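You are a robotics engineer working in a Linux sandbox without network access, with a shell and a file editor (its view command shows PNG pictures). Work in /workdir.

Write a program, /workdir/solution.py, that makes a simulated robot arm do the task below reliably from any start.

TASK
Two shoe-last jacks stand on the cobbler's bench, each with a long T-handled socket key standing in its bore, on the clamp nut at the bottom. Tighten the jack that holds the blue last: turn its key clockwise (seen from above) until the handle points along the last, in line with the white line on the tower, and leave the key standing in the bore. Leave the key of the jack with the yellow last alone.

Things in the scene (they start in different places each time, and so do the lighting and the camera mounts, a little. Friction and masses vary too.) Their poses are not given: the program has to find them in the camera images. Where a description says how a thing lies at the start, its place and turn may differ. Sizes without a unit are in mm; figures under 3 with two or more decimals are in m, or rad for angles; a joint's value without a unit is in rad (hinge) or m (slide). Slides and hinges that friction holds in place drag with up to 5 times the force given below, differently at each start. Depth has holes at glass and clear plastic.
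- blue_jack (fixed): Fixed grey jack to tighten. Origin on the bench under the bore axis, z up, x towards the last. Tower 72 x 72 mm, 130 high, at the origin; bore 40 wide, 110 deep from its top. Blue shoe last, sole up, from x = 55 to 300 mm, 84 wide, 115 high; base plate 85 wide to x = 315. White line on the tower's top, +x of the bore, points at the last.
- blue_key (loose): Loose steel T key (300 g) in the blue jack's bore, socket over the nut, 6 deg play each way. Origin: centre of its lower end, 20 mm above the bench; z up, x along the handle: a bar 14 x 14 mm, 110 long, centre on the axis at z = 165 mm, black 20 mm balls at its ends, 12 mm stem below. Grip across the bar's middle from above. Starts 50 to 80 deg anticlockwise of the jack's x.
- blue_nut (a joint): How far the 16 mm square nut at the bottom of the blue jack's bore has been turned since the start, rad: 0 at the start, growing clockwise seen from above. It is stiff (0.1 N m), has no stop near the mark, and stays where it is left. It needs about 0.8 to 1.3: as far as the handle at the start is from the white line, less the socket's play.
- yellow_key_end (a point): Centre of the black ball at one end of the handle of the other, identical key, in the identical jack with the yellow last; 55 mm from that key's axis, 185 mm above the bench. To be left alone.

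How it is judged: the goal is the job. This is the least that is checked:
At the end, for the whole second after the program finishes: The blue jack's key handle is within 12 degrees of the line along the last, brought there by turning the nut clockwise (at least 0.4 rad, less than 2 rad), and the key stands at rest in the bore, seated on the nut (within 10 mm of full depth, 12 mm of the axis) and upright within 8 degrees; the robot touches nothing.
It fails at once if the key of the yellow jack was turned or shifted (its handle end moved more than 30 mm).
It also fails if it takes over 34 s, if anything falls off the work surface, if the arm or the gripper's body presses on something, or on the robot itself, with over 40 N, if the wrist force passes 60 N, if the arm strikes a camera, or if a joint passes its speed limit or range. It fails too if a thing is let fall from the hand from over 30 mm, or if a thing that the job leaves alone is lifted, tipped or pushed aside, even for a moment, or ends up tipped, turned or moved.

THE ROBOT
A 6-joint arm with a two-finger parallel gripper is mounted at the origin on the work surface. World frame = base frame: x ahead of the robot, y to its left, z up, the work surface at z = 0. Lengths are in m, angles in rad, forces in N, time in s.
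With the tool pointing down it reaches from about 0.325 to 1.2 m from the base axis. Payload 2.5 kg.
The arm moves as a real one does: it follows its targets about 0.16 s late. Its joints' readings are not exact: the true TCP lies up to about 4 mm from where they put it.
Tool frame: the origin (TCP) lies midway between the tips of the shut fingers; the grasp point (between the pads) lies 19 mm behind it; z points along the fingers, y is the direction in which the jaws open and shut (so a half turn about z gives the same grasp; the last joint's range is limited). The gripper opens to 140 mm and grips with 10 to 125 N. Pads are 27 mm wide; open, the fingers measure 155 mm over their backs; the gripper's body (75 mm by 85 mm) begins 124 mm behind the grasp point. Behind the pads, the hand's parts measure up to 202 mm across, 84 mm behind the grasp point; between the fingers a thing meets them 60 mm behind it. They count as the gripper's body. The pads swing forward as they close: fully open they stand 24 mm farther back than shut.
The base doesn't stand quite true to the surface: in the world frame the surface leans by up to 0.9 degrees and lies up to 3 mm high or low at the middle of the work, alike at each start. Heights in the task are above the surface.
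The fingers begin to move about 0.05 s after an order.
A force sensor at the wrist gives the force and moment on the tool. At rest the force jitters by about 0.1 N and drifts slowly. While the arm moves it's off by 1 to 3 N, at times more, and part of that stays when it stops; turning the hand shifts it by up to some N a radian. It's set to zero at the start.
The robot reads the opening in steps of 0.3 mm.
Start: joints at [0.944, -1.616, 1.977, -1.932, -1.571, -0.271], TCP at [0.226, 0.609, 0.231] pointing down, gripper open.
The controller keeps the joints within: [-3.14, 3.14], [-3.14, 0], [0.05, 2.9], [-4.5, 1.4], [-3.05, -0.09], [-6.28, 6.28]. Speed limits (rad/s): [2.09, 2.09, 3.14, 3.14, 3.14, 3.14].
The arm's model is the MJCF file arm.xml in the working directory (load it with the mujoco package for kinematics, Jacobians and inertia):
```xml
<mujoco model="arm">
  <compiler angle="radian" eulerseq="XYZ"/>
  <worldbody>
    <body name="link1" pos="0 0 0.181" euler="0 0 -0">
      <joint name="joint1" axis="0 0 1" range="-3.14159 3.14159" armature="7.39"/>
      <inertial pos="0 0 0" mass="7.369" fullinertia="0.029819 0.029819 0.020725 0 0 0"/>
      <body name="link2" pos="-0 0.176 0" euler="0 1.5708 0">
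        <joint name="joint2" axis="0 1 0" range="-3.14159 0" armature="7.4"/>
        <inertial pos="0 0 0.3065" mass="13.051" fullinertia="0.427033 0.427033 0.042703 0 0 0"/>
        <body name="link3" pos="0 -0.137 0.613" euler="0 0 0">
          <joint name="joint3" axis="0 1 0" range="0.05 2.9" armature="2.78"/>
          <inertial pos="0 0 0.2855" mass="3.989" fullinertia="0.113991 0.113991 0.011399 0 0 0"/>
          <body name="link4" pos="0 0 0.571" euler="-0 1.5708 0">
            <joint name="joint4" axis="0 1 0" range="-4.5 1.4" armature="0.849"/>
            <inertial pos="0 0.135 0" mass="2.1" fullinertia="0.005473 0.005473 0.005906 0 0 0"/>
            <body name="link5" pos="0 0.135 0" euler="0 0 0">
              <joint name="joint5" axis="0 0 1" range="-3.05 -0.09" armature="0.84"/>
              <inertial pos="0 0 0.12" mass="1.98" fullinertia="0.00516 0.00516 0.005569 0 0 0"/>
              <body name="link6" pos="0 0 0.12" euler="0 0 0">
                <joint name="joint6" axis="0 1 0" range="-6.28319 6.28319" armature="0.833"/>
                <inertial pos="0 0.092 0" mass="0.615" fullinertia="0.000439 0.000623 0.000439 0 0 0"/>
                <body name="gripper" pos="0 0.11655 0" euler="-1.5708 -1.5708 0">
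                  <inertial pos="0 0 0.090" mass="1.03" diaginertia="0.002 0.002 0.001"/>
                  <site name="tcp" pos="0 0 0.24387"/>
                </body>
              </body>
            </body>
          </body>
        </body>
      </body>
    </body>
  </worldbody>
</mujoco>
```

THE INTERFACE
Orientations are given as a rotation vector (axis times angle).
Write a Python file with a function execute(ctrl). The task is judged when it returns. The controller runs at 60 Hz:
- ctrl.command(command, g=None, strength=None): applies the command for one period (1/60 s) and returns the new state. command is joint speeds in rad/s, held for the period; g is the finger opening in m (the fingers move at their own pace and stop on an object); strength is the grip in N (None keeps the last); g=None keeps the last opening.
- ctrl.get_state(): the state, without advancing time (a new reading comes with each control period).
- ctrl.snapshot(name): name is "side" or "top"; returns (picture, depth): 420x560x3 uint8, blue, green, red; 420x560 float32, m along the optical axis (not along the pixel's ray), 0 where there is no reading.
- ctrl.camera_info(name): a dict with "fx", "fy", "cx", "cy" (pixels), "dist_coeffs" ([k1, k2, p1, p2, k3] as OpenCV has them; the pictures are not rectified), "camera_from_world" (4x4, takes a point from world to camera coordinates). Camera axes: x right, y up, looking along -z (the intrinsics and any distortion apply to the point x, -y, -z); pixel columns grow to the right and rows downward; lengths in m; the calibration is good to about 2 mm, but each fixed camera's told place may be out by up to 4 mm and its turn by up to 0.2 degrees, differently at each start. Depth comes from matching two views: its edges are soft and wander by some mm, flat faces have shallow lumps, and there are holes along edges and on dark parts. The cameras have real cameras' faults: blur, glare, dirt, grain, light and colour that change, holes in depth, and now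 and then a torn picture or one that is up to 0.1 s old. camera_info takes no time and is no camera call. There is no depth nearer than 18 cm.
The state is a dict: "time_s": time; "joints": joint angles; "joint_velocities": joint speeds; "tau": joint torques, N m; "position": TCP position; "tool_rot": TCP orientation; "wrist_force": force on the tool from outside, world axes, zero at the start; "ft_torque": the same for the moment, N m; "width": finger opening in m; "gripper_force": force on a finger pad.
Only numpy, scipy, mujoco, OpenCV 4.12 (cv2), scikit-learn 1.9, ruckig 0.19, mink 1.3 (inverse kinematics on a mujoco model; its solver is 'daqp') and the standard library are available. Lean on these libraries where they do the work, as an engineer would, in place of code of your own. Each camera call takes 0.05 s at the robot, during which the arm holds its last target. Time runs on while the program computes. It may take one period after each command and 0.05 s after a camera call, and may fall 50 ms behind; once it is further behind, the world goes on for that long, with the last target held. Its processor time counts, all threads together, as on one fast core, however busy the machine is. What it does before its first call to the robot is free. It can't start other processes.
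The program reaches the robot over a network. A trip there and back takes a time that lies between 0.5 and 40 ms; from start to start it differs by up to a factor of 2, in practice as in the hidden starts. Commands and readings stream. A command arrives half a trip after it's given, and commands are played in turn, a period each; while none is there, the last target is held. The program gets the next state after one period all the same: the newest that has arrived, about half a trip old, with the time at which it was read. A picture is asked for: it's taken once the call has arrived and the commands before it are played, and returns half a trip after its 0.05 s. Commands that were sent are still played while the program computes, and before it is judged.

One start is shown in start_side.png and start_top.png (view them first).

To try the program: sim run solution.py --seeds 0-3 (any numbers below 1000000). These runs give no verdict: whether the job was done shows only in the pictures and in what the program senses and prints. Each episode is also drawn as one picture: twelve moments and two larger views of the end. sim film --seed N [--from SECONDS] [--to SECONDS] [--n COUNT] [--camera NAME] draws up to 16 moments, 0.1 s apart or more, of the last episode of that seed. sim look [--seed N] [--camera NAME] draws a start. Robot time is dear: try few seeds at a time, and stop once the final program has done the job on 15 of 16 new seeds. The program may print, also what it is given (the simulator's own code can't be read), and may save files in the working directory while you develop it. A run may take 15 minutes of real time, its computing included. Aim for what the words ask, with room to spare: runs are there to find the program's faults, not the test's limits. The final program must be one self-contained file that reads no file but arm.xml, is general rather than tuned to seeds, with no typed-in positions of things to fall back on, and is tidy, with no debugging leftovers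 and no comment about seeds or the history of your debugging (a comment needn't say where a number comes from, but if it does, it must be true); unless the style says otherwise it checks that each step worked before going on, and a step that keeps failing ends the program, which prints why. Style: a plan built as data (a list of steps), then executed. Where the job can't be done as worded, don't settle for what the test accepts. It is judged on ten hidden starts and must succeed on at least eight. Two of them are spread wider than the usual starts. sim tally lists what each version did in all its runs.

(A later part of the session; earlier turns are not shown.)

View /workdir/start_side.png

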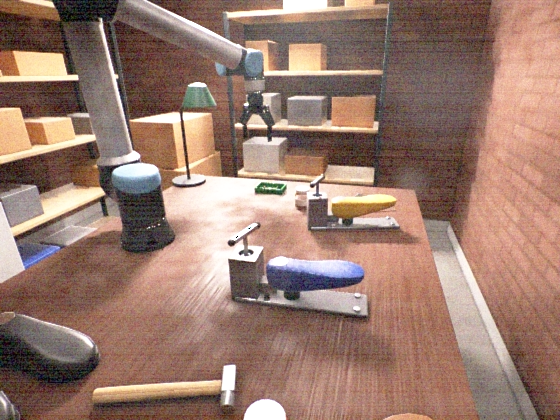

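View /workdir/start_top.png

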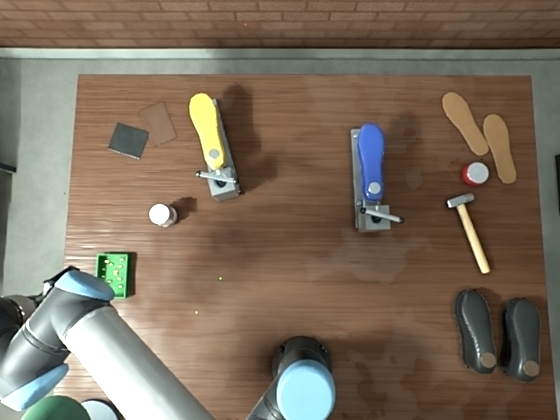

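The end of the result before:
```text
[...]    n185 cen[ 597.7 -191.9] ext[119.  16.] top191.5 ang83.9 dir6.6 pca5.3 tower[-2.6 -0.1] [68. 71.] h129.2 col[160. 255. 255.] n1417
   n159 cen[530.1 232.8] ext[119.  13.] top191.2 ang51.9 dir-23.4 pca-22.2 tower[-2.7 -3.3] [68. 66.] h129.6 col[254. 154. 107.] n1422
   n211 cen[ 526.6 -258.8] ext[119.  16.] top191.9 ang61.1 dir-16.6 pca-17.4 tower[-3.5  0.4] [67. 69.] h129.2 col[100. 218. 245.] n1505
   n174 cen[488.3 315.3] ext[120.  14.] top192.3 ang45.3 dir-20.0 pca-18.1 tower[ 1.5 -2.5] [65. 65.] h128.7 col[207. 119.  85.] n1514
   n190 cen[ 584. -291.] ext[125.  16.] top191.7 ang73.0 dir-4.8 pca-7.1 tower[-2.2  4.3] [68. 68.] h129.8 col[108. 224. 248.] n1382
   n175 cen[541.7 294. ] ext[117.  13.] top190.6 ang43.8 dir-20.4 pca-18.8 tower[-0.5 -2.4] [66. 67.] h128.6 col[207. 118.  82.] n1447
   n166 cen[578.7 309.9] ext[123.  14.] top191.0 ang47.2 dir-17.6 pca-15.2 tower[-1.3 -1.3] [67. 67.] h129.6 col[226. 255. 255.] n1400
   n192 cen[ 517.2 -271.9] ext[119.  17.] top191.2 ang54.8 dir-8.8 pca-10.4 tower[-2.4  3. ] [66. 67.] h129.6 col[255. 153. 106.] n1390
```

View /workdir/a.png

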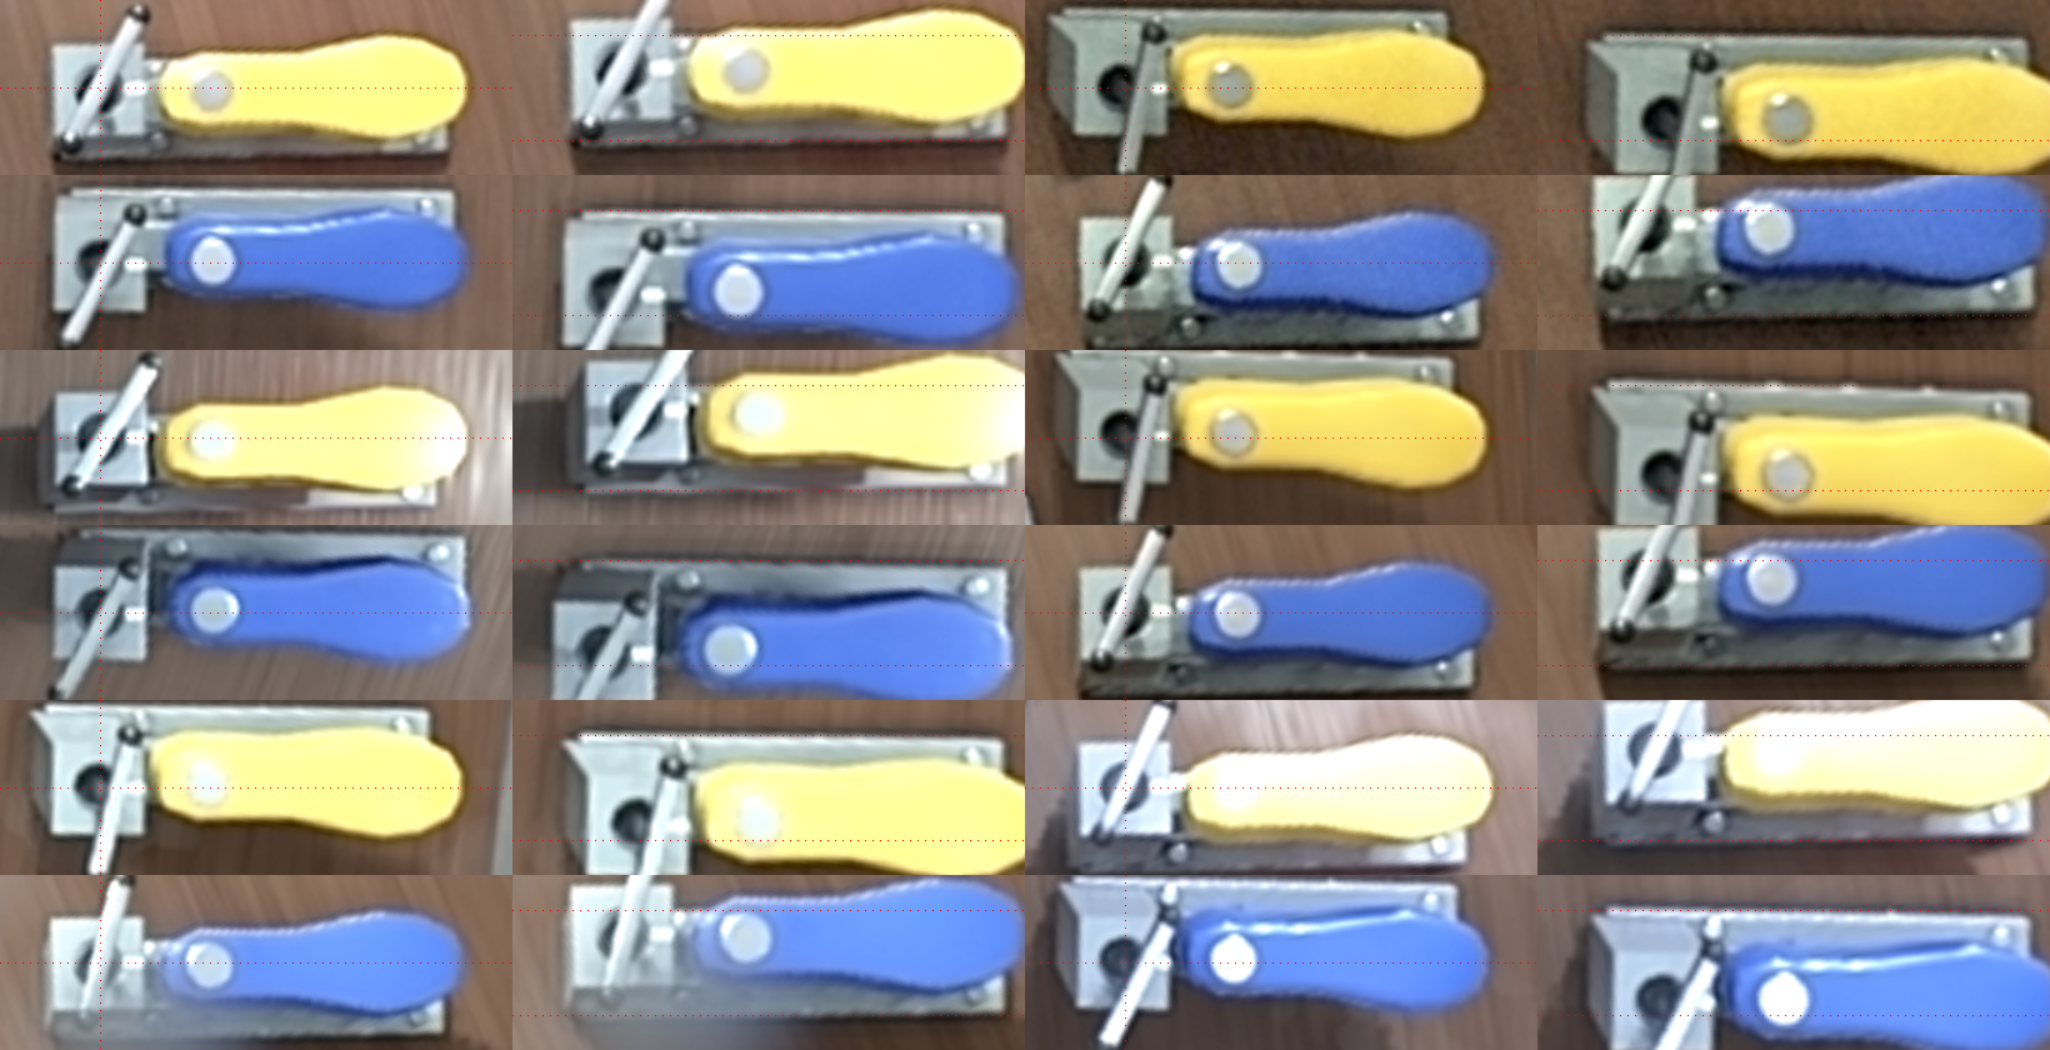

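```bash
cd /workdir; cat > solution.py <<'E'
"""Tighten the jack with the blue last: turn its T key clockwise onto the white line.

The top camera's depth gives the bench, the key handles, the towers and the lasts; colour
tells the jacks apart. The hand grips the handle from above and turns it about the bore,
yielding to the wrist force so that an error of place does not load the key. The result is
checked with the camera. The job is the list PLAN at the end of the file.
"""
from collections import deque
from dataclasses import dataclass
from typing import Callable

import cv2
import mink
import mujoco
import numpy as np
from ruckig import InputParameter, Ruckig, Trajectory
from scipy.spatial.transform import Rotation
from sklearn.cluster import DBSCAN

DT = 1 / 60
TIME_LIMIT = 34.0

# The jack and its key (m); heights are above the bench.
TOWER_HEIGHT = 0.130
TOWER_WIDTH = 0.072
LAST_HEIGHT = 0.115
LAST_MIDDLE = 0.178         # from the bore's axis
HANDLE_HEIGHT = 0.185       # centre of the bar
BAR_WIDTH = 0.014

# The hand.
PAD_SETBACK = 0.019         # the grasp point lies this far behind the TCP
TRAVEL_HEIGHT = 0.280       # TCP height at which the fingers clear both keys
OPENING = 0.060
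LIGHT_GRIP = 15.0
FIRM_GRIP = 80.0

# Speed, acceleration and jerk limits, for joints and for (x, y, z, yaw).
JOINT_LIMITS = ([1.1] * 5 + [1.8], [2.0] * 5 + [4.0], [10.0] * 5 + [20.0])
FREE_LIMITS = ([0.20] * 3 + [1.0], [0.6] * 3 + [2.0], [4.0] * 3 + [10.0])
NEAR_LIMITS = ([0.10] * 3 + [0.5], [0.4] * 3 + [1.0], [3.0] * 3 + [5.0])

# Yielding to, and guarding against, the wrist force.
YIELD_DEADBAND = 2.5        # N
YIELD_GAIN = 0.0006         # m/s per N
YIELD_SPEED = 0.010         # m/s
BUMP_FORCE = 15.0           # N, where no contact is expected
JAM_FORCE = 35.0            # N, with the key in the hand

ALIGNED = np.radians(4)     # the handle counts as on the white line
SEATED = 0.007              # m, the handle counts as in its place over the bore
ROUND_TIME = 13.0           # s that another attempt needs
MAX_ATTEMPTS = 3


class StepFailed(Exception):
    """A step's check did not hold; the message says why."""


def require(condition, reason):
    if not condition:
        raise StepFailed(reason)


def heading(vector):
    return np.arctan2(vector[1], vector[0])


def planar_axes(angle):
    """Columns: the x and y axes of a frame turned by angle."""
    return np.array([[np.cos(angle), -np.sin(angle)], [np.sin(angle), np.cos(angle)]])


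# ---------------------------------------------------------------- seeing

@dataclass
class Jack:
    """A jack and its key, in the bench's frame."""
    bore: np.ndarray        # x, y of the tower's centre
    direction: float        # heading of the last
    handle: np.ndarray      # x, y, z of the bar's centre
    handle_heading: float
    blueness: float         # of the last: positive for blue, negative for yellow

    @property
    def turn_left(self):
        """Clockwise turn that brings the handle onto the line; negative if just past it."""
        past = np.radians(30)
        return (self.handle_heading - self.direction + past) % np.pi - past


def capture(ctrl, frames=5):
    """World points and their colours from the top camera, as the median of some frames."""
    pictures, depths = zip(*(ctrl.snapshot("top") for _ in range(frames)))
    info = ctrl.camera_info("top")
    depths = np.sort(np.nan_to_num(depths), axis=0)
    readings = (depths > 0).sum(axis=0)
    rows, cols = np.nonzero(readings >= 2)
    depth = depths[frames - 1 - readings[rows, cols] // 2, rows, cols]
    colours = np.array(pictures)[:, rows, cols].mean(axis=0)

    intrinsics = np.array([[info["fx"], 0, info["cx"]], [0, info["fy"], info["cy"]], [0, 0, 1]])
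    pixels = np.column_stack([cols, rows]).astype(float)[:, None]
    rays = cv2.undistortPoints(pixels, intrinsics, np.asarray(info["dist_coeffs"]))[:, 0]
    points = np.column_stack([rays[:, 0], -rays[:, 1], -np.ones(len(rays))]) * depth[:, None]
    pose = np.linalg.inv(info["camera_from_world"])
    return points @ pose[:3, :3].T + pose[:3, 3], colours


def fit_bench(points):
    """The bench's frame: the world frame, tilted and raised onto the surface."""
    points = points[np.abs(points[:, 2]) < 0.03][::10]
    require(len(points) > 1000, "the bench is not in view")
    design = np.column_stack([points[:, :2], np.ones(len(points))])
    inliers = np.ones(len(points), bool)
    for tolerance in (0.010, 0.005, 0.004, 0.004):
        plane = np.linalg.lstsq(design[inliers], points[inliers, 2], rcond=None)[0]
        inliers = np.abs(design @ plane - points[:, 2]) < tolerance
    tilt = mink.SO3.exp(np.array([plane[1], -plane[0], 0.0]))
    return mink.SE3.from_rotation_and_translation(tilt, np.array([0.0, 0.0, plane[2]]))


def clusters(points, gap, least):
    """Index arrays of the groups of at least `least` points, seen from above."""
    if len(points) < least:
        return []
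    labels = DBSCAN(eps=gap, min_samples=4).fit_predict(points[:, :2])
    groups = (np.flatnonzero(labels == label) for label in range(labels.max() + 1))
    return [group for group in groups if len(group) >= least]


def long_axis(points):
    flat = points[:, :2] - points[:, :2].mean(axis=0)
    return heading(np.linalg.svd(flat, full_matrices=False)[2][0])


def box(points, angle):
    """Centre and size of the rectangle, turned by angle, round the points."""
    axes = planar_axes(angle)
    low, high = np.percentile(points[:, :2] @ axes, [1.5, 98.5], axis=0)
    return axes @ (low + high) / 2, high - low


def find_jacks(points, colours):
    """Every last that has a tower and a key handle at one end. Points are in the bench's frame."""
    height = points[:, 2]
    bars = points[np.abs(height - HANDLE_HEIGHT - BAR_WIDTH / 2) < 0.018]
    tops = points[np.abs(height - TOWER_HEIGHT) < 0.008]
    at_sole = np.abs(height - LAST_HEIGHT + 0.007) < 0.015
    soles, sole_colours = points[at_sole], colours[at_sole]

    jacks = []
    for bar in (bars[group] for group in clusters(bars, 0.020, 50)):
        handle_heading = long_axis(bar)
        middle, (length, width) = box(bar, handle_heading)
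        if not (0.085 < length < 0.145 and width < 0.030):
            continue
        distance = np.linalg.norm(soles[:, :2] - middle, axis=1)
        near = np.flatnonzero((distance > 0.065) & (distance < 0.320))
        tower = tops[np.linalg.norm(tops[:, :2] - middle, axis=1) < 0.8 * TOWER_WIDTH]
        for last in (near[group] for group in clusters(soles[near], 0.012, 500)):
            centre = soles[last, :2].mean(axis=0)
            reach = centre - middle
            in_line = abs(np.sin(long_axis(soles[last]) - heading(reach))) < 0.2
            if not in_line or abs(np.linalg.norm(reach) - LAST_MIDDLE) > 0.05 or len(tower) < 100:
                continue
            bore, _ = box(tower, heading(reach))
            blue, _, red = np.median(sole_colours[last], axis=0)
            handle = np.append(middle, np.percentile(bar[:, 2], 75) - BAR_WIDTH / 2)
            jacks.append(Jack(bore, heading(centre - bore), handle, handle_heading,
                              (blue - red) / (blue + red + 1)))
    return jacks


def find_blue_jack(ctrl):
    """The bench's frame and the blue jack in it."""
    points, colours = capture(ctrl)
    bench = fit_bench(points)
    points = (points - bench.translation()) @ bench.rotation().as_matrix()
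    blue = [jack for jack in find_jacks(points, colours) if jack.blueness > 0.1]
    require(blue, "no jack with a blue last and a key in it is in view")
    return bench, max(blue, key=lambda jack: jack.blueness)


# ---------------------------------------------------------------- moving

def profile(start, goal, limits):
    """Jerk-limited positions from start to goal, one for each control period."""
    request = InputParameter(len(start))
    request.current_position, request.target_position = list(start), list(goal)
    request.max_velocity, request.max_acceleration, request.max_jerk = limits
    trajectory = Trajectory(len(start))
    Ruckig(len(start)).calculate(request, trajectory)
    times = np.arange(1, int(trajectory.duration / DT) + 2) * DT
    return [np.array(trajectory.at_time(min(t, trajectory.duration))[0]) for t in times]


class Arm:
    """Streams joint speeds. A pose is the TCP's (x, y, z, yaw) in the bench's frame, with the
    hand pointing down; yaw is the heading of a bar held between the pads."""

    def __init__(self, ctrl, model):
        self.ctrl = ctrl
        self.kinematics = mink.Configuration(model)
        self.task = mink.FrameTask("tcp", "site", position_cost=1.0, orientation_cost=0.3)
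        self.bench = mink.SE3.identity()
        self.state = ctrl.get_state()
        self.target = np.array(self.state["joints"], float)
        self.forces = deque([self.state["wrist_force"]], maxlen=4)
        self.force_zero = np.zeros(3)

    def pose(self):
        """The pose at the present joint target."""
        self.kinematics.update(self.target)
        tool = self.bench.inverse() @ self.kinematics.get_transform_frame_to_world("tcp", "site")
        return np.append(tool.translation(), heading(tool.rotation().as_matrix()[:, 0]))

    def solve(self, pose, iterations):
        """Joint angles for a pose, starting from the present target."""
        down = mink.SO3.from_z_radians(pose[3]) @ mink.SO3.from_x_radians(np.pi)
        self.task.set_target(self.bench @ mink.SE3.from_rotation_and_translation(down, pose[:3]))
        self.kinematics.update(self.target)
        for _ in range(iterations):
            step = mink.solve_ik(self.kinematics, [self.task], 1.0, "daqp", damping=1e-6)
            self.kinematics.integrate_inplace(step, 0.2 / max(0.2, np.abs(step).max()))
        require(np.linalg.norm(self.task.compute_error(self.kinematics)) < 0.002,
                "the pose is out of reach")
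        return self.kinematics.q.copy()

    def force(self):
        """The wrist force since the last tare, smoothed."""
        return np.mean(self.forces, axis=0) - self.force_zero

    def tare(self):
        self.force_zero = np.mean(self.forces, axis=0)

    def send(self, joints, opening=None, strength=None):
        speed = np.clip((joints - self.target) / DT, -1.9, 1.9)
        self.state = self.ctrl.command(speed, g=opening, strength=strength)
        self.target = self.target + speed * DT
        self.forces.append(self.state["wrist_force"])

    def guard(self, limit):
        force = np.linalg.norm(self.force())
        require(force < limit, f"the wrist force rose to {force:.0f} N")

    def settle(self):
        """Wait for the joints to catch up with their target."""
        for _ in range(60):
            self.send(self.target)
            if np.abs(self.state["joints"] - self.target).max() < 0.002:
                return
        raise StepFailed("the arm did not reach its target")

    def move_joints(self, goal, opening=None):
        for joints in profile(self.target, goal, JOINT_LIMITS):
            self.send(joints, opening)

    def move_line(self, goal, limits, force_limit=np.inf):
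        for pose in profile(self.pose(), goal, limits):
            self.send(self.solve(pose, 2))
            self.guard(force_limit)

    def comply(self, yaws, opening=None, strength=None):
        """Follow yaws, one for each period, while the hand's place gives way to the force."""
        place = self.pose()[:3]
        for yaw in yaws:
            force = self.force()
            size = np.linalg.norm(force)
            if size > YIELD_DEADBAND:
                place += force / size * min(YIELD_GAIN * (size - YIELD_DEADBAND), YIELD_SPEED) * DT
            self.send(self.solve(np.append(place, yaw), 2), opening, strength)
            self.guard(JAM_FORCE)

    def dwell(self, seconds, opening=None, strength=None):
        self.comply([self.pose()[3]] * round(seconds / DT), opening, strength)


# ---------------------------------------------------------------- the steps

class Job:
    """What the steps share: the arm, where it is out of the camera's way, and the blue jack."""

    def __init__(self, ctrl, model):
        self.ctrl = ctrl
        self.arm = Arm(ctrl, model)
        self.parked = None
        self.jack = None

    def look(self):
        self.arm.bench, self.jack = find_blue_jack(self.ctrl)
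        print(f"the handle is {np.degrees(self.jack.turn_left):.1f} deg short of the line")

    def check_seated(self):
        aside = np.linalg.norm(self.jack.handle[:2] - self.jack.bore)
        raised = self.jack.handle[2] - HANDLE_HEIGHT
        require(aside < 2 * SEATED and abs(raised) < SEATED,
                f"the handle is {aside * 1e3:.0f} mm off the axis and {raised * 1e3:.0f} mm high")

    def check_aligned(self):
        require(abs(self.jack.turn_left) < ALIGNED, "the handle is not on the line")

    def rise(self):
        goal = self.arm.pose()
        goal[2] = TRAVEL_HEIGHT
        self.arm.move_line(goal, FREE_LIMITS)
        if self.parked is None:
            self.parked = self.arm.target

    def hover(self):
        """Go above the key with the jaws across the handle, by the shorter turn of the wrist."""
        place = (self.jack.handle[:2] + self.jack.bore) / 2
        here = self.arm.pose()
        carried = here[3] + heading(place) - heading(here)
        yaw = carried + (self.jack.handle_heading - carried + np.pi / 2) % np.pi - np.pi / 2
        goal = self.arm.solve(np.array([*place, TRAVEL_HEIGHT, yaw]), 40)
        self.arm.move_joints(goal, OPENING)
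        self.arm.settle()
        require(abs(self.arm.state["width"] - OPENING) < 0.01, "the jaws did not take their opening")

    def lower(self):
        goal = self.arm.pose()
        goal[2] = HANDLE_HEIGHT - PAD_SETBACK
        self.arm.tare()
        self.arm.move_line(goal, NEAR_LIMITS, BUMP_FORCE)
        self.arm.settle()
        self.arm.guard(BUMP_FORCE)

    def grip(self):
        """Close lightly, so that the hand centres on the bar, and then firmly."""
        self.arm.tare()
        self.arm.dwell(1.2, 0.0, LIGHT_GRIP)
        self.arm.dwell(0.6, 0.0, FIRM_GRIP)
        self.check_held()

    def check_held(self):
        width = self.arm.state["width"]
        require(abs(width - BAR_WIDTH) < 0.005, f"the jaws are {width * 1e3:.0f} mm apart, not on the bar")

    def turn(self):
        start = self.arm.pose()[3]
        swing = profile([start], [start - self.jack.turn_left], [limit[3:] for limit in NEAR_LIMITS])
        self.arm.comply(np.ravel(swing))
        self.arm.dwell(0.5)
        self.check_held()

    def release(self):
        for _ in range(90):
            self.arm.send(self.arm.target, OPENING, LIGHT_GRIP)
            if self.arm.state["width"] > OPENING - 0.01:
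                return
        raise StepFailed("the jaws did not open")

    def park(self):
        self.arm.move_joints(self.parked)
        self.arm.settle()


@dataclass(frozen=True)
class Step:
    name: str
    action: Callable[[Job], None]
    tries: int = 1


PLAN = [
    Step("find the blue jack", Job.look, tries=3),
    Step("check that its key stands in the bore", Job.check_seated),
    Step("rise above the keys", Job.rise),
    Step("move over the key", Job.hover),
    Step("lower the jaws round the handle", Job.lower),
    Step("grip the handle", Job.grip, tries=2),
    Step("turn the key onto the line", Job.turn),
    Step("let go", Job.release),
    Step("rise off the key", Job.rise),
    Step("move out of the camera's way", Job.park),
    Step("look at the result", Job.look, tries=3),
    Step("check that the key still stands in the bore", Job.check_seated),
    Step("check that the handle is on the line", Job.check_aligned),
]

RETREAT = [
    Step("let go", Job.release),
    Step("rise off the key", Job.rise),
    Step("move out of the camera's way", Job.park),
]


def run(job, steps):
    """Do the steps in turn. Returns whether all of them worked."""
    for step in steps:
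        for _ in range(step.tries):
            try:
                step.action(job)
                break
            except StepFailed as reason:
                print(f"could not {step.name}: {reason}")
        else:
            return False
    return True


def execute(ctrl):
    job = Job(ctrl, mujoco.MjModel.from_xml_path("arm.xml"))
    for _ in range(MAX_ATTEMPTS):
        if run(job, PLAN):
            print("done: the key stands in the bore with its handle on the line")
            return
        if not run(job, RETREAT):
            print("stopped: the hand could not get clear of the key")
            return
        if ctrl.get_state()["time_s"] + ROUND_TIME > TIME_LIMIT:
            print("stopped: no time is left for another attempt")
            return
    print(f"stopped: {MAX_ATTEMPTS} attempts failed")
E
cat > wrap_tail.py <<'E'

# ---- development logging
import pickle as _pk, time as _tm
_exec=execute
class _Rec:
    def __init__(s,c): s.c=c; s.log=[]; s.snaps=[]; s.marks=[]
    def command(s,v,g=None,strength=None):
        st=s.c.command(v,g=g,strength=strength); s.log.append((np.array(v),st)); return st
    def get_state(s): return s.c.get_state()
    def snapshot(s,n):
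        r=s.c.snapshot(n); s.snaps.append(r); return r
    def camera_info(s,n): return s.c.camera_info(n)
def execute(ctrl):
    global PLAN
    r=_Rec(ctrl)
    def w(st):
        def f(job):
            r.marks.append((st.name,ctrl.get_state()['time_s'])); st.action(job)
            if st.action.__name__=='look': print('   ',job.jack)
        return Step(st.name,f,*[getattr(st,k) for k in list(st.__dataclass_fields__)[2:]])
    PLAN[:]=[w(s) for s in PLAN]
    try: _exec(r)
    finally:
        n=f"data/r{int(abs(ctrl.camera_info('top')['camera_from_world'][0,3])*1e7)%100000}.pkl"
        print(n,[round(t,1) for _,t in r.marks])
        _pk.dump(dict(log=r.log,snaps=r.snaps,marks=r.marks,info=ctrl.camera_info('top')),open(n,'wb'))
E
cat > off.py <<'E'
import pickle,time,numpy as np,solution as S
class C:
    def __init__(s,d): s.d=d;s.i=0
    def snapshot(s,n): s.i+=1;return s.d[n][(s.i-1)%6]
    def camera_info(s,n): return s.d[n+'_info']
    def get_state(s): return s.d['st']
import mujoco
for k in range(6):
    c=C(pickle.load(open(f'data/p{k}.pkl','rb')));t=time.process_time()
    b,j=S.find_blue_jack(c);print(round(time.process_time()-t,2),j,np.degrees([j.direction,j.turn_left]))
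    a=S.Arm(c,mujoco.MjModel.from_xml_path('arm.xml'));a.bench=b
    t=time.process_time();print(a.pose(),a.solve(np.r_[j.bore,.28,j.handle_heading],40),time.process_time()-t)
E
python3 off.py
```

```text
0.21 Jack(bore=array([ 0.40735259, -0.17653276]), direction=np.float64(0.07694977186027303), handle=array([ 0.40657806, -0.17688064,  0.18454131]), handle_heading=np.float64(-1.9787128381435917), blueness=np.float64(0.4473023839397742)) [ 4.40889716 62.21920834]
Traceback (most recent call last):
  File "/workdir/off.py", line 12, in <module>
    t=time.process_time();print(a.pose(),a.solve(np.r_[j.bore,.28,j.handle_heading],40),time.process_time()-t)
                                         ~~~~~~~^^^^^^^^^^^^^^^^^^^^^^^^^^^^^^^^^^^^^^^
  File "/workdir/solution.py", line 226, in solve
    require(np.linalg.norm(self.task.compute_error(self.kinematics)) < 0.002,
    ~~~~~~~^^^^^^^^^^^^^^^^^^^^^^^^^^^^^^^^^^^^^^^^^^^^^^^^^^^^^^^^^^^^^^^^^^
  File "/workdir/solution.py", line 62, in require
    raise StepFailed(reason)
solution.StepFailed: the pose is out of reach
```

```bash
cd /workdir; python3 - <<'E'
import re
s=open('solution.py').read()
s=s.replace('''    def solve(self, pose, iterations):
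        """Joint angles for a pose, starting from the present target."""''','''    def solve(self, pose, guess=None, iterations=2):
        """Joint angles for a pose, starting from a guess or else from the present target."""''')
s=s.replace('''        self.kinematics.update(self.target)
        for _ in range(iterations):''','''        self.kinematics.update(self.target if guess is None else guess)
        for _ in range(iterations):''')
s=s.replace("self.solve(pose, 2)","self.solve(pose)").replace("np.append(place, yaw), 2)","np.append(place, yaw))")
s=s.replace('''        carried = here[3] + heading(place) - heading(here)
''','''        swing = heading(place) - heading(here)
        carried = here[3] + swing
''')
s=s.replace('''        goal = self.arm.solve(np.array([*place, TRAVEL_HEIGHT, yaw]), 40)
''','''        guess = self.arm.target + [swing, 0, 0, 0, 0, carried - yaw]
        goal = self.arm.solve(np.array([*place, TRAVEL_HEIGHT, yaw]), guess, iterations=20)
''')
s=s.replace("from scipy.spatial.transform import Rotation\n","")
open('solution.py','w').write(s)
E
cat > off2.py <<'E'
import pickle,time,numpy as np,solution as S,mujoco
st=pickle.load(open('data/p0.pkl','rb'))['st']
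class C:
    def __init__(s): s.q=st['joints'].copy();s.tr=[]
    def get_state(s): return dict(st,joints=s.q.copy(),width=.06)
    def command(s,v,g=None,strength=None): s.q=s.q+v/60;s.tr.append(s.q);return s.get_state()
m=mujoco.MjModel.from_xml_path('arm.xml');d=mujoco.MjData(m)
for x,y in[(.33,-.1),(.36,.2),(.4,-.2),(.35,-.45),(.7,-.4),(.75,.45),(.4,.45),(.8,0)]:
  for h in(0,.8,1.6,2.4):
    c=C();j=S.Job(c,m);j.jack=S.Jack(np.array([x,y]),0,np.array([x,y,.185]),h,1)
    t=time.process_time();j.rise();n0=len(c.tr);j.hover();n=len(c.tr);j.lower();t=time.process_time()-t
    z=[]
    for q in c.tr[n0:n]: d.qpos[:]=q;mujoco.mj_kinematics(m,d);z.append(d.site_xpos[0,2])
    print(x,y,h,c.q.round(2),'minz %.3f T %.1f cpu/tick %.2fms'%(min(z),(n-n0)/60,t/len(c.tr)*1e3))
E
python3 off2.py; sed -i '/a=S.Arm/,$d' off.py; python3 off.py
```

```text
0.33 -0.1 0 [-0.82 -2.23  2.48 -1.82 -1.57 -0.82] minz 0.279 T 2.4 cpu/tick 0.20ms
0.33 -0.1 0.8 [-0.82 -2.23  2.48 -1.82 -1.57 -1.62] minz 0.279 T 2.4 cpu/tick 0.19ms
0.33 -0.1 1.6 [-0.82 -2.23  2.48 -1.82 -1.57  0.72] minz 0.279 T 2.4 cpu/tick 0.19ms
0.33 -0.1 2.4 [-0.82 -2.23  2.48 -1.82 -1.57 -0.08] minz 0.279 T 2.4 cpu/tick 0.20ms
0.36 0.2 0 [ 0.07 -2.05  2.4  -1.93 -1.57  0.07] minz 0.278 T 1.6 cpu/tick 0.23ms
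0.36 0.2 0.8 [ 0.07 -2.05  2.4  -1.93 -1.57 -0.73] minz 0.278 T 1.6 cpu/tick 0.22ms
0.36 0.2 1.6 [ 0.07 -2.05  2.4  -1.93 -1.57 -1.53] minz 0.278 T 1.6 cpu/tick 0.23ms
0.36 0.2 2.4 [ 0.07 -2.05  2.4  -1.93 -1.57  0.81] minz 0.278 T 1.6 cpu/tick 0.22ms
0.4 -0.2 0 [-0.86 -1.96  2.36 -1.97 -1.57 -0.86] minz 0.279 T 2.4 cpu/tick 0.20ms
0.4 -0.2 0.8 [-0.86 -1.96  2.36 -1.97 -1.57 -1.66] minz 0.279 T 2.4 cpu/tick 0.19ms
0.4 -0.2 1.6 [-0.86 -1.96  2.36 -1.97 -1.57  0.68] minz 0.279 T 2.4 cpu/tick 0.19ms
0.4 -0.2 2.4 [-0.86 -1.96  2.36 -1.97 -1.57 -0.12] minz 0.279 T 2.4 cpu/tick 0.19ms
0.35 -0.45 0 [-1.22 -1.71  2.19 -2.05 -1.57 -1.22] minz 0.280 T 2.8 cpu/tick 0.17ms
0.35 -0.45 0.8 [-1.22 -1.71  2.19 -2.05 -1.57  1.12] minz 0.280 T 2.8 cpu/tick 0.17ms
0.35 -0.45 1.6 [-1.22 -1.71  2.19 -2.05 -1.57  0.32] minz 0.280 T 2.8 cpu/tick 0.17ms
0.35 -0.45 2.4 [-1.22 -1.71  2.19 -2.05 -1.57 -0.48] minz 0.280 T 2.8 cpu/tick 0.17ms
0.7 -0.4 0 [-0.74 -1.32  1.77 -2.02 -1.57 -0.74] minz 0.280 T 2.3 cpu/tick 0.19ms
0.7 -0.4 0.8 [-0.74 -1.32  1.77 -2.02 -1.57 -1.54] minz 0.280 T 2.3 cpu/tick 0.20ms
0.7 -0.4 1.6 [-0.74 -1.32  1.77 -2.02 -1.57  0.8 ] minz 0.280 T 2.3 cpu/tick 0.19ms
0.7 -0.4 2.4 [-0.74 -1.32  1.77 -2.02 -1.57  0.  ] minz 0.280 T 2.3 cpu/tick 0.19ms
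0.75 0.45 0 [ 0.34 -1.21  1.63 -1.98 -1.57  0.34] minz 0.280 T 1.4 cpu/tick 0.24ms
0.75 0.45 0.8 [ 0.34 -1.21  1.63 -1.98 -1.57 -0.46] minz 0.280 T 1.4 cpu/tick 0.24ms
0.75 0.45 1.6 [ 0.34 -1.21  1.63 -1.98 -1.57 -1.26] minz 0.280 T 1.4 cpu/tick 0.23ms
0.75 0.45 2.4 [ 0.34 -1.21  1.63 -1.98 -1.57  1.08] minz 0.280 T 1.4 cpu/tick 0.23ms
0.4 0.45 0 [ 0.55 -1.65  2.13 -2.05 -1.57  0.55] minz 0.280 T 1.1 cpu/tick 0.29ms
0.4 0.45 0.8 [ 0.55 -1.65  2.13 -2.05 -1.57 -0.25] minz 0.280 T 1.1 cpu/tick 0.27ms
0.4 0.45 1.6 [ 0.55 -1.65  2.13 -2.05 -1.57 -1.05] minz 0.280 T 1.1 cpu/tick 0.26ms
0.4 0.45 2.4 [ 0.55 -1.65  2.13 -2.05 -1.57 -1.85] minz 0.280 T 1.6 cpu/tick 0.23ms
0.8 0 0 [-0.22 -1.33  1.78 -2.02 -1.57 -0.22] minz 0.280 T 1.8 cpu/tick 0.21ms
0.8 0 0.8 [-0.22 -1.33  1.78 -2.02 -1.57 -1.02] minz 0.280 T 1.8 cpu/tick 0.21ms
0.8 0 1.6 [-0.22 -1.33  1.78 -2.02 -1.57  1.32] minz 0.280 T 1.8 cpu/tick 0.21ms
0.8 0 2.4 [-0.22 -1.33  1.78 -2.02 -1.57  0.52] minz 0.280 T 1.8 cpu/tick 0.21ms
0.19 Jack(bore=array([ 0.40735259, -0.17653276]), direction=np.float64(0.07694977186027303), handle=array([ 0.40657806, -0.17688064,  0.18454131]), handle_heading=np.float64(-1.9787128381435917), blueness=np.float64(0.4473023839397742)) [ 4.40889716 62.21920834]
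0.41 Jack(bore=array([ 0.40386182, -0.21520871]), direction=np.float64(0.3735764399030976), handle=array([ 0.40412064, -0.21604564,  0.18470025]), handle_heading=np.float64(1.4254726985947215), blueness=np.float64(0.434445768772348)) [21.40435333 60.26921611]
0.44 Jack(bore=array([0.52572077, 0.22962664]), direction=np.float64(-0.3907443554625167), handle=array([0.52864279, 0.23145098, 0.18408206]), handle_heading=np.float64(-2.2356596017385346), blueness=np.float64(0.4033729610174177)) [-22.38800244  74.29414283]
0.41 Jack(bore=array([0.48883833, 0.31142193]), direction=np.float64(-0.33605240354210436), handle=array([0.48770312, 0.31402538, 0.18546198]), handle_heading=np.float64(-2.351441503305021), blueness=np.float64(0.4169514695830486)) [-19.25438442  64.52671051]
0.38 Jack(bore=array([0.53971567, 0.29140147]), direction=np.float64(-0.34386985120593255), handle=array([0.54112233, 0.2926984 , 0.18344497]), handle_heading=np.float64(-2.3703229598440174), blueness=np.float64(0.4318497913769124)) [-19.70229118  63.89278949]
0.4 Jack(bore=array([ 0.51423393, -0.27016844]), direction=np.float64(-0.16540422276068237), handle=array([ 0.51624014, -0.27263259,  0.18434458]), handle_heading=np.float64(-2.182397960894674), blueness=np.float64(0.4123825317855168)) [-9.47696388 64.4347715 ]
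```

```bash
cd /workdir; cat solution.py wrap_tail.py > dev.py; sim run dev.py --seeds 0-1; ls pics data; python3 -c "import matplotlib; print('mpl')"
```

```text
seed 0: ran (26.06 s, 0.61 s of it while the program computed)
  peaks (forces smoothed over 0.04 s; joint_speed as a share of its limit): {'wrist_N': 8.54, 'joint_speed': 0.51}
  printed:
    the handle is 74.3 deg short of the line
        Jack(bore=array([0.52572077, 0.22962664]), direction=np.float64(-0.3907443554625167), handle=array([0.52864279, 0.23145098, 0.18408206]), handle_heading=np.float64(-2.2356596017385346), blueness=np.float64(0.4033729610174177))
    the handle is 12.1 deg short of the line
        Jack(bore=array([0.52580418, 0.23071747]), direction=np.float64(-0.3977791555742121), handle=array([0.52655877, 0.23291856, 0.18442049]), handle_heading=np.float64(2.955582671336362), blueness=np.float64(0.4035575319622012))
    could not check that the handle is on the line: the handle is not on the line
    the handle is 12.6 deg short of the line
        Jack(bore=array([0.52632717, 0.23042922]), direction=np.float64(-0.39687670769015904), handle=array([0.52645618, 0.23358343, 0.18416462]), handle_heading=np.float64(2.9643359935833824), blueness=np.float64(0.40388888888888885))
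    the handle is 8.7 deg short of the line
        Jack(bore=array([0.52618426, 0.23078679]), direction=np.float64(-0.39942030820569685), handle=array([0.52688783, 0.23267859, 0.18425634]), handle_heading=np.float64(2.8938625357535797), blueness=np.float64(0.4035575319622012))
    could not check that the handle is on the line: the handle is not on the line
    stopped: no time is left for another attempt
    data/r84950.pkl [0.0, 0.4, 0.4, 1.2, 2.9, 4.5, 6.3, 10.1, 10.4, 11.4, 13.2, 13.6, 13.6, 13.8, 14.2, 14.2, 14.2, 16.0, 17.6, 19.4, 21.1, 21.3, 22.4, 24.1, 24.5, 24.5]
seed 1: ran (29.06 s, 0.52 s of it while the program computed)
  peaks (forces smoothed over 0.04 s; joint_speed as a share of its limit): {'wrist_N': 6.89, 'joint_speed': 0.53}
  printed:
    the handle is 60.3 deg short of the line
        Jack(bore=array([ 0.40386182, -0.21520871]), direction=np.float64(0.3735764399030976), handle=array([ 0.40412064, -0.21604564,  0.18470025]), handle_heading=np.float64(1.4254726985947215), blueness=np.float64(0.434445768772348))
    the handle is 11.9 deg short of the line
        Jack(bore=array([ 0.40363075, -0.21462676]), direction=np.float64(0.3708491012216573), handle=array([ 0.40545489, -0.21670984,  0.18481242]), handle_heading=np.float64(-2.5634763826671856), blueness=np.float64(0.4289923394225103))
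    could not check that the handle is on the line: the handle is not on the line
    the handle is 12.0 deg short of the line
        Jack(bore=array([ 0.40367593, -0.21480364]), direction=np.float64(0.37027062169521024), handle=array([ 0.40348434, -0.2188871 ,  0.18475435]), handle_heading=np.float64(-2.561117658956862), blueness=np.float64(0.42865566037735847))
    the handle is 8.2 deg short of the line
        Jack(bore=array([ 0.40348585, -0.21437926]), direction=np.float64(0.36887674551608135), handle=array([ 0.40420739, -0.21714249,  0.18457354]), handle_heading=np.float64(-2.6298612277823574), blueness=np.float64(0.4289923394225103))
    could not check that the handle is on the line: the handle is not on the line
    stopped: no time is left for another attempt
    data/r34177.pkl [0.0, 0.4, 0.4, 1.1, 3.8, 5.4, 7.2, 10.5, 10.8, 11.8, 14.4, 14.8, 14.8, 15.1, 15.5, 15.5, 15.5, 18.2, 19.8, 21.6, 23.3, 23.5, 24.6, 27.2, 27.6, 27.6]
seed 0 drawn, picture: /workdir/pics/film_8_0.png
seed 1 drawn, picture: /workdir/pics/film_8_1.png
2 run
data:
p0.pkl
p1.pkl
p2.pkl
p3.pkl
p4.pkl
p5.pkl
r34177.pkl
r84950.pkl

pics:
film_8_0.png
film_8_1.png
Traceback (most recent call last):
  File "<string>", line 1, in <module>
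    import matplotlib; print('mpl')
    ^^^^^^^^^^^^^^^^^
ModuleNotFoundError: No module named 'matplotlib'
```

```bash
cd /workdir; cat > lg.py <<'E'
import pickle,sys,numpy as np
from scipy.spatial.transform import Rotation as R
d=pickle.load(open(sys.argv[1],'rb'));a,b=map(float,sys.argv[2:4]);k=int(sys.argv[4])
for v,s in d['log'][::k]:
    if a<s['time_s']<b:
        M=R.from_rotvec(s['tool_rot']).as_matrix()
        print('%.2f'%s['time_s'],(s['position']*1e3).round(1),'yaw%.1f'%np.degrees(np.arctan2(M[1,0],M[0,0])),'F',s['wrist_force'].round(1),'M',s['ft_torque'].round(2),'w%.1f g%.0f'%(s['width']*1e3,s['gripper_force']))
E
python3 lg.py data/r84950.pkl 4.3 11 7; echo;  python3 lg.py data/r84950.pkl 17.5 21.6 7
```

View /workdir/pics/film_8_1.png

```text
4.39 [528.  232.  174.7] yaw51.9 F [-0.1  0.4 -0.8] M [ 0.02 -0.03  0.  ] w60.0 g0
4.51 [528.  232.  171.4] yaw51.9 F [ 0.8 -0.2 -0.4] M [ 0.03 -0.04  0.  ] w60.0 g0
4.62 [528.  232.  170.6] yaw51.9 F [ 0.7 -0.3 -0.1] M [ 0.03 -0.05  0.  ] w56.0 g0
4.74 [528.1 232.  170.4] yaw51.9 F [ 0.5 -0.2  0.1] M [ 0.02 -0.02 -0.  ] w27.2 g0
4.86 [528.2 232.  170.5] yaw51.9 F [ 0.7 -0.3  1.3] M [-0.02 -0.16 -0.01] w13.2 g17
4.97 [528.2 232.  170.5] yaw51.9 F [ 0.8 -0.3  0.8] M [-0.01 -0.16  0.  ] w13.2 g17
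5.09 [528.2 232.  170.5] yaw51.9 F [ 0.9 -0.2  0.9] M [-0.01 -0.16  0.  ] w13.2 g17
5.21 [528.2 232.  170.5] yaw51.9 F [ 0.8 -0.2  0.9] M [-0.   -0.16 -0.  ] w13.2 g17
5.33 [528.2 232.  170.5] yaw51.9 F [ 0.9 -0.2  0.9] M [-0.   -0.16 -0.01] w13.2 g17
5.44 [528.2 232.  170.5] yaw51.9 F [ 0.7 -0.1  1. ] M [-0.01 -0.17 -0.01] w13.2 g17
5.56 [528.2 232.  170.5] yaw51.9 F [ 0.9 -0.2  1. ] M [-0.01 -0.17  0.  ] w13.2 g17
5.67 [528.2 232.  170.5] yaw51.9 F [ 1.  -0.2  1. ] M [-0.   -0.16 -0.01] w13.2 g17
5.79 [528.5 232.  170.8] yaw51.9 F [-0.3 -0.8  4.1] M [-0.07  0.1  -0.01] w10.0 g83
5.91 [528.4 232.  170.8] yaw51.9 F [ 1.1 -0.1  1.6] M [ 0.02 -0.27 -0.01] w10.0 g82
6.03 [528.2 232.  170.8] yaw51.9 F [1.  0.1 0.5] M [ 0.08 -0.27 -0.01] w10.0 g82
6.14 [528.1 232.  170.8] yaw51.9 F [0.9 0.1 0. ] M [ 0.08 -0.26 -0.02] w10.0 g82
6.26 [528.1 232.  170.8] yaw51.9 F [ 0.9  0.  -0. ] M [ 0.06 -0.23 -0.01] w10.0 g82
6.38 [528.1 232.  170.8] yaw51.9 F [ 1.   0.1 -0.1] M [ 0.07 -0.21 -0.02] w10.0 g82
6.49 [528.1 232.  170.8] yaw51.9 F [ 0.9  0.  -0.1] M [ 0.06 -0.21  0.01] w10.0 g82
6.61 [528.1 232.  170.8] yaw51.8 F [0.8 0.  0. ] M [ 0.07 -0.16 -0.  ] w10.0 g82
6.72 [528.1 232.  170.8] yaw51.2 F [ 1.  -0.1  0.6] M [ 0.01 -0.06  0.01] w10.0 g82
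6.84 [528.1 232.  170.8] yaw49.9 F [ 0.7 -0.4  0.8] M [-0.02  0.05 -0.01] w10.0 g82
6.96 [528.1 232.  170.8] yaw48.0 F [-0.1 -0.1  1.3] M [0.12 0.2  0.01] w10.0 g82
7.08 [528.1 232.  170.8] yaw45.3 F [-0.   0.2  1.6] M [0.21 0.27 0.37] w10.0 g82
7.19 [528.  232.  170.8] yaw42.1 F [-0.1  0.7  2.1] M [0.31 0.37 0.38] w10.0 g82
7.31 [528.  232.1 170.8] yaw38.9 F [0.1 0.6 1.6] M [0.38 0.46 0.37] w10.0 g82
7.42 [528.  232.1 170.8] yaw35.5 F [-0.9  1.   1.9] M [0.47 0.55 0.37] w10.0 g82
7.54 [528.  232.1 170.8] yaw32.2 F [0.  1.2 1.6] M [0.56 0.6  0.37] w10.0 g82
7.66 [528.  232.1 170.8] yaw28.9 F [-0.7  0.6  1.8] M [0.65 0.67 0.36] w10.0 g82
7.78 [528.  232.1 170.8] yaw25.5 F [-0.5  1.3  2. ] M [0.76 0.73 0.37] w10.0 g82
7.89 [527.9 232.2 170.9] yaw22.2 F [-0.   1.7  2.5] M [0.86 0.78 0.37] w10.0 g82
8.01 [527.9 232.2 170.9] yaw18.8 F [-0.8  0.6  1.6] M [0.93 0.76 0.37] w10.0 g82
8.12 [527.9 232.2 170.9] yaw15.5 F [-0.9  1.3  1.8] M [1.04 0.79 0.36] w10.0 g82
8.24 [527.8 232.3 170.9] yaw12.1 F [-0.3  1.4  1.8] M [1.14 0.8  0.36] w10.0 g82
8.36 [527.8 232.3 170.9] yaw8.8 F [-0.6  0.1  1.5] M [1.2  0.8  0.36] w10.0 g82
8.47 [527.8 232.3 170.9] yaw5.5 F [-0.9  1.2  1.7] M [1.32 0.83 0.37] w10.0 g82
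8.59 [527.8 232.3 170.9] yaw2.1 F [-0.3  1.5  0.8] M [1.42 0.84 0.36] w10.0 g82
8.71 [527.8 232.4 170.9] yaw-1.2 F [-0.4  0.8  2.2] M [1.49 0.84 0.37] w10.0 g82
8.82 [527.8 232.4 170.9] yaw-4.6 F [-0.4  2.1  0.3] M [1.59 0.84 0.36] w10.0 g82
8.94 [527.8 232.4 170.9] yaw-7.9 F [-1.2  1.4  1.3] M [1.71 0.87 0.36] w10.0 g82
9.06 [527.8 232.4 170.9] yaw-11.2 F [-1.1  1.3  1.6] M [1.76 0.85 0.37] w10.0 g82
9.18 [527.8 232.5 170.9] yaw-14.5 F [-0.3  1.8  1.2] M [1.87 0.81 0.35] w10.0 g82
9.29 [527.7 232.5 171. ] yaw-17.4 F [0.1 1.9 0.8] M [1.95 0.78 0.34] w10.0 g82
9.41 [527.7 232.5 171. ] yaw-19.7 F [-0.4  2.1  1.6] M [2.03 0.77 0.37] w10.0 g82
9.53 [527.7 232.5 171. ] yaw-21.2 F [-0.1  2.3  0.5] M [2.06 0.75 0.35] w10.0 g82
9.64 [527.7 232.5 171. ] yaw-22.0 F [0.3 1.8 0.9] M [2.08 0.75 0.36] w10.0 g82
9.76 [527.7 232.5 171. ] yaw-22.3 F [-0.   1.9  0.7] M [2.08 0.73 0.34] w10.0 g82
9.88 [527.7 232.5 171. ] yaw-22.3 F [-0.2  2.1  0.7] M [2.07 0.73 0.35] w10.0 g82
9.99 [527.7 232.5 171. ] yaw-22.4 F [-0.1  1.9  0.8] M [2.02 0.71 0.33] w10.0 g82
10.11 [527.7 232.5 171. ] yaw-22.4 F [-0.2  1.8  0.9] M [2.02 0.72 0.32] w10.0 g82
10.22 [527.6 232.5 170.8] yaw-22.4 F [ 0.1 -0.6 -6. ] M [0.6  0.16 0.14] w14.0 g7
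10.34 [527.9 232.1 171. ] yaw-22.4 F [ 1.7 -2.8  0.1] M [-0.07 -0.08 -0.03] w42.8 g0
10.46 [527.9 232.1 171. ] yaw-22.4 F [ 1.7 -2.7  0.1] M [-0.07 -0.06 -0.03] w60.0 g0
10.57 [527.8 232.1 171.4] yaw-22.4 F [ 1.6 -2.8 -0.1] M [-0.06 -0.07 -0.02] w60.0 g0
10.69 [527.8 232.1 175. ] yaw-22.4 F [ 2.5 -3.   0. ] M [-0.06 -0.07 -0.03] w60.0 g0
10.81 [527.8 232.2 185.2] yaw-22.4 F [ 0.9 -3.8 -0.9] M [-0.06 -0.07 -0.03] w60.0 g0
10.93 [528.1 232.4 202.5] yaw-22.4 F [ 2.3 -4.  -1.2] M [-0.06 -0.07 -0.02] w60.0 g0

17.57 [527.2 233.5 171.5] yaw-10.2 F [ 1.4 -1.7 -0.8] M [-0.05 -0.07 -0.02] w60.0 g0
17.69 [527.2 233.5 170.6] yaw-10.2 F [ 1.4 -2.  -0.4] M [-0.05 -0.07 -0.02] w56.0 g0
17.81 [527.3 233.5 170.4] yaw-10.2 F [ 1.5 -2.  -0.3] M [-0.04 -0.06 -0.02] w27.2 g0
17.93 [527.3 233.5 170.5] yaw-10.2 F [ 1.4 -1.6  1. ] M [ 0.05 -0.02 -0.02] w13.2 g18
18.04 [527.4 233.5 170.5] yaw-10.2 F [ 1.5 -1.7  0.9] M [ 0.04 -0.03 -0.02] w13.2 g18
18.16 [527.4 233.5 170.5] yaw-10.2 F [ 1.5 -1.7  1. ] M [ 0.04 -0.04 -0.01] w13.2 g18
18.27 [527.4 233.5 170.5] yaw-10.2 F [ 1.4 -1.7  0.9] M [ 0.04 -0.04 -0.01] w13.2 g18
18.39 [527.4 233.5 170.5] yaw-10.2 F [ 1.5 -1.8  0.9] M [ 0.04 -0.03 -0.02] w13.2 g18
18.51 [527.4 233.5 170.5] yaw-10.2 F [ 1.5 -1.7  1. ] M [ 0.05 -0.03 -0.03] w13.2 g18
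18.62 [527.4 233.5 170.5] yaw-10.2 F [ 1.5 -1.7  0.8] M [ 0.05 -0.03 -0.02] w13.2 g18
18.74 [527.4 233.5 170.5] yaw-10.2 F [ 1.5 -1.8  0.9] M [ 0.04 -0.04 -0.02] w13.2 g18
18.86 [527.7 233.5 170.8] yaw-10.2 F [ 0.8 -1.   5.1] M [ 0.12  0.15 -0.02] w10.0 g82
18.98 [527.5 233.5 170.8] yaw-10.2 F [ 1.8 -1.8  1.5] M [ 0.08 -0.17 -0.02] w10.0 g82
19.09 [527.4 233.5 170.8] yaw-10.2 F [ 2.1 -2.1 -0.2] M [ 0.01 -0.29 -0.01] w10.0 g82
19.21 [527.3 233.5 170.8] yaw-10.2 F [ 2.2 -1.9 -0.4] M [ 0.   -0.29 -0.03] w10.0 g82
19.32 [527.3 233.5 170.8] yaw-10.2 F [ 2.2 -1.8 -0.5] M [ 0.   -0.27 -0.03] w10.0 g82
19.44 [527.3 233.5 170.8] yaw-10.2 F [ 2.1 -1.8 -0.5] M [ 0.01 -0.26 -0.03] w10.0 g82
19.56 [527.3 233.5 170.8] yaw-10.2 F [ 2.2 -1.9 -0.3] M [ 0.01 -0.26 -0.02] w10.0 g82
19.68 [527.3 233.5 170.8] yaw-10.3 F [ 2.  -1.8 -0.5] M [ 0.   -0.24 -0.  ] w10.0 g82
19.79 [527.3 233.5 170.8] yaw-10.9 F [ 1.8 -1.9 -0.3] M [-0.03 -0.22 -0.03] w10.0 g82
19.91 [527.3 233.5 170.8] yaw-12.1 F [ 1.8 -2.3 -0.2] M [-0.05 -0.22 -0.03] w10.0 g82
20.02 [527.3 233.5 170.8] yaw-14.0 F [ 1.9 -2.3 -0.2] M [-0.07 -0.22 -0.02] w10.0 g82
20.14 [527.3 233.5 170.8] yaw-16.4 F [ 2.2 -2.6 -0.2] M [ 0.1  -0.24 -0.01] w10.0 g82
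20.26 [527.3 233.6 170.9] yaw-18.7 F [ 2.2 -1.7  0.1] M [ 0.29 -0.25 -0.01] w10.0 g82
20.38 [527.3 233.6 170.9] yaw-20.6 F [ 2.1 -1.5  0.2] M [ 0.46 -0.13  0.08] w10.0 g82
20.49 [527.3 233.6 170.9] yaw-21.9 F [ 1.6 -1.3  0. ] M [ 0.48 -0.15  0.3 ] w10.0 g82
20.61 [527.3 233.6 170.9] yaw-22.5 F [ 2.2 -1.1 -0. ] M [ 0.51 -0.17  0.34] w10.0 g82
20.73 [527.3 233.6 170.9] yaw-22.7 F [ 1.9 -1.1 -0.1] M [ 0.49 -0.15  0.32] w10.0 g82
20.84 [527.3 233.6 170.9] yaw-22.7 F [ 2.1 -1.2  0.2] M [ 0.5  -0.14  0.33] w10.0 g82
20.96 [527.3 233.6 170.9] yaw-22.7 F [ 2.  -1.2  0.1] M [ 0.5  -0.15  0.32] w10.0 g82
21.07 [527.3 233.6 170.9] yaw-22.7 F [ 2.  -1.2  0. ] M [ 0.49 -0.14  0.31] w10.0 g82
21.19 [527.1 233.5 170.6] yaw-22.7 F [ 1.8 -2.4  0.3] M [-0.05 -0.06 -0.03] w21.8 g0
21.31 [527.3 233.5 170.8] yaw-22.7 F [ 1.6 -2.3  0.1] M [-0.04 -0.07 -0.02] w51.1 g0
21.43 [527.3 233.5 170.8] yaw-22.7 F [ 1.8 -2.2  0.1] M [-0.05 -0.07 -0.02] w60.0 g0
21.54 [527.2 233.5 171.8] yaw-22.7 F [ 1.2 -2.1 -0.2] M [-0.05 -0.08 -0.03] w60.0 g0
```

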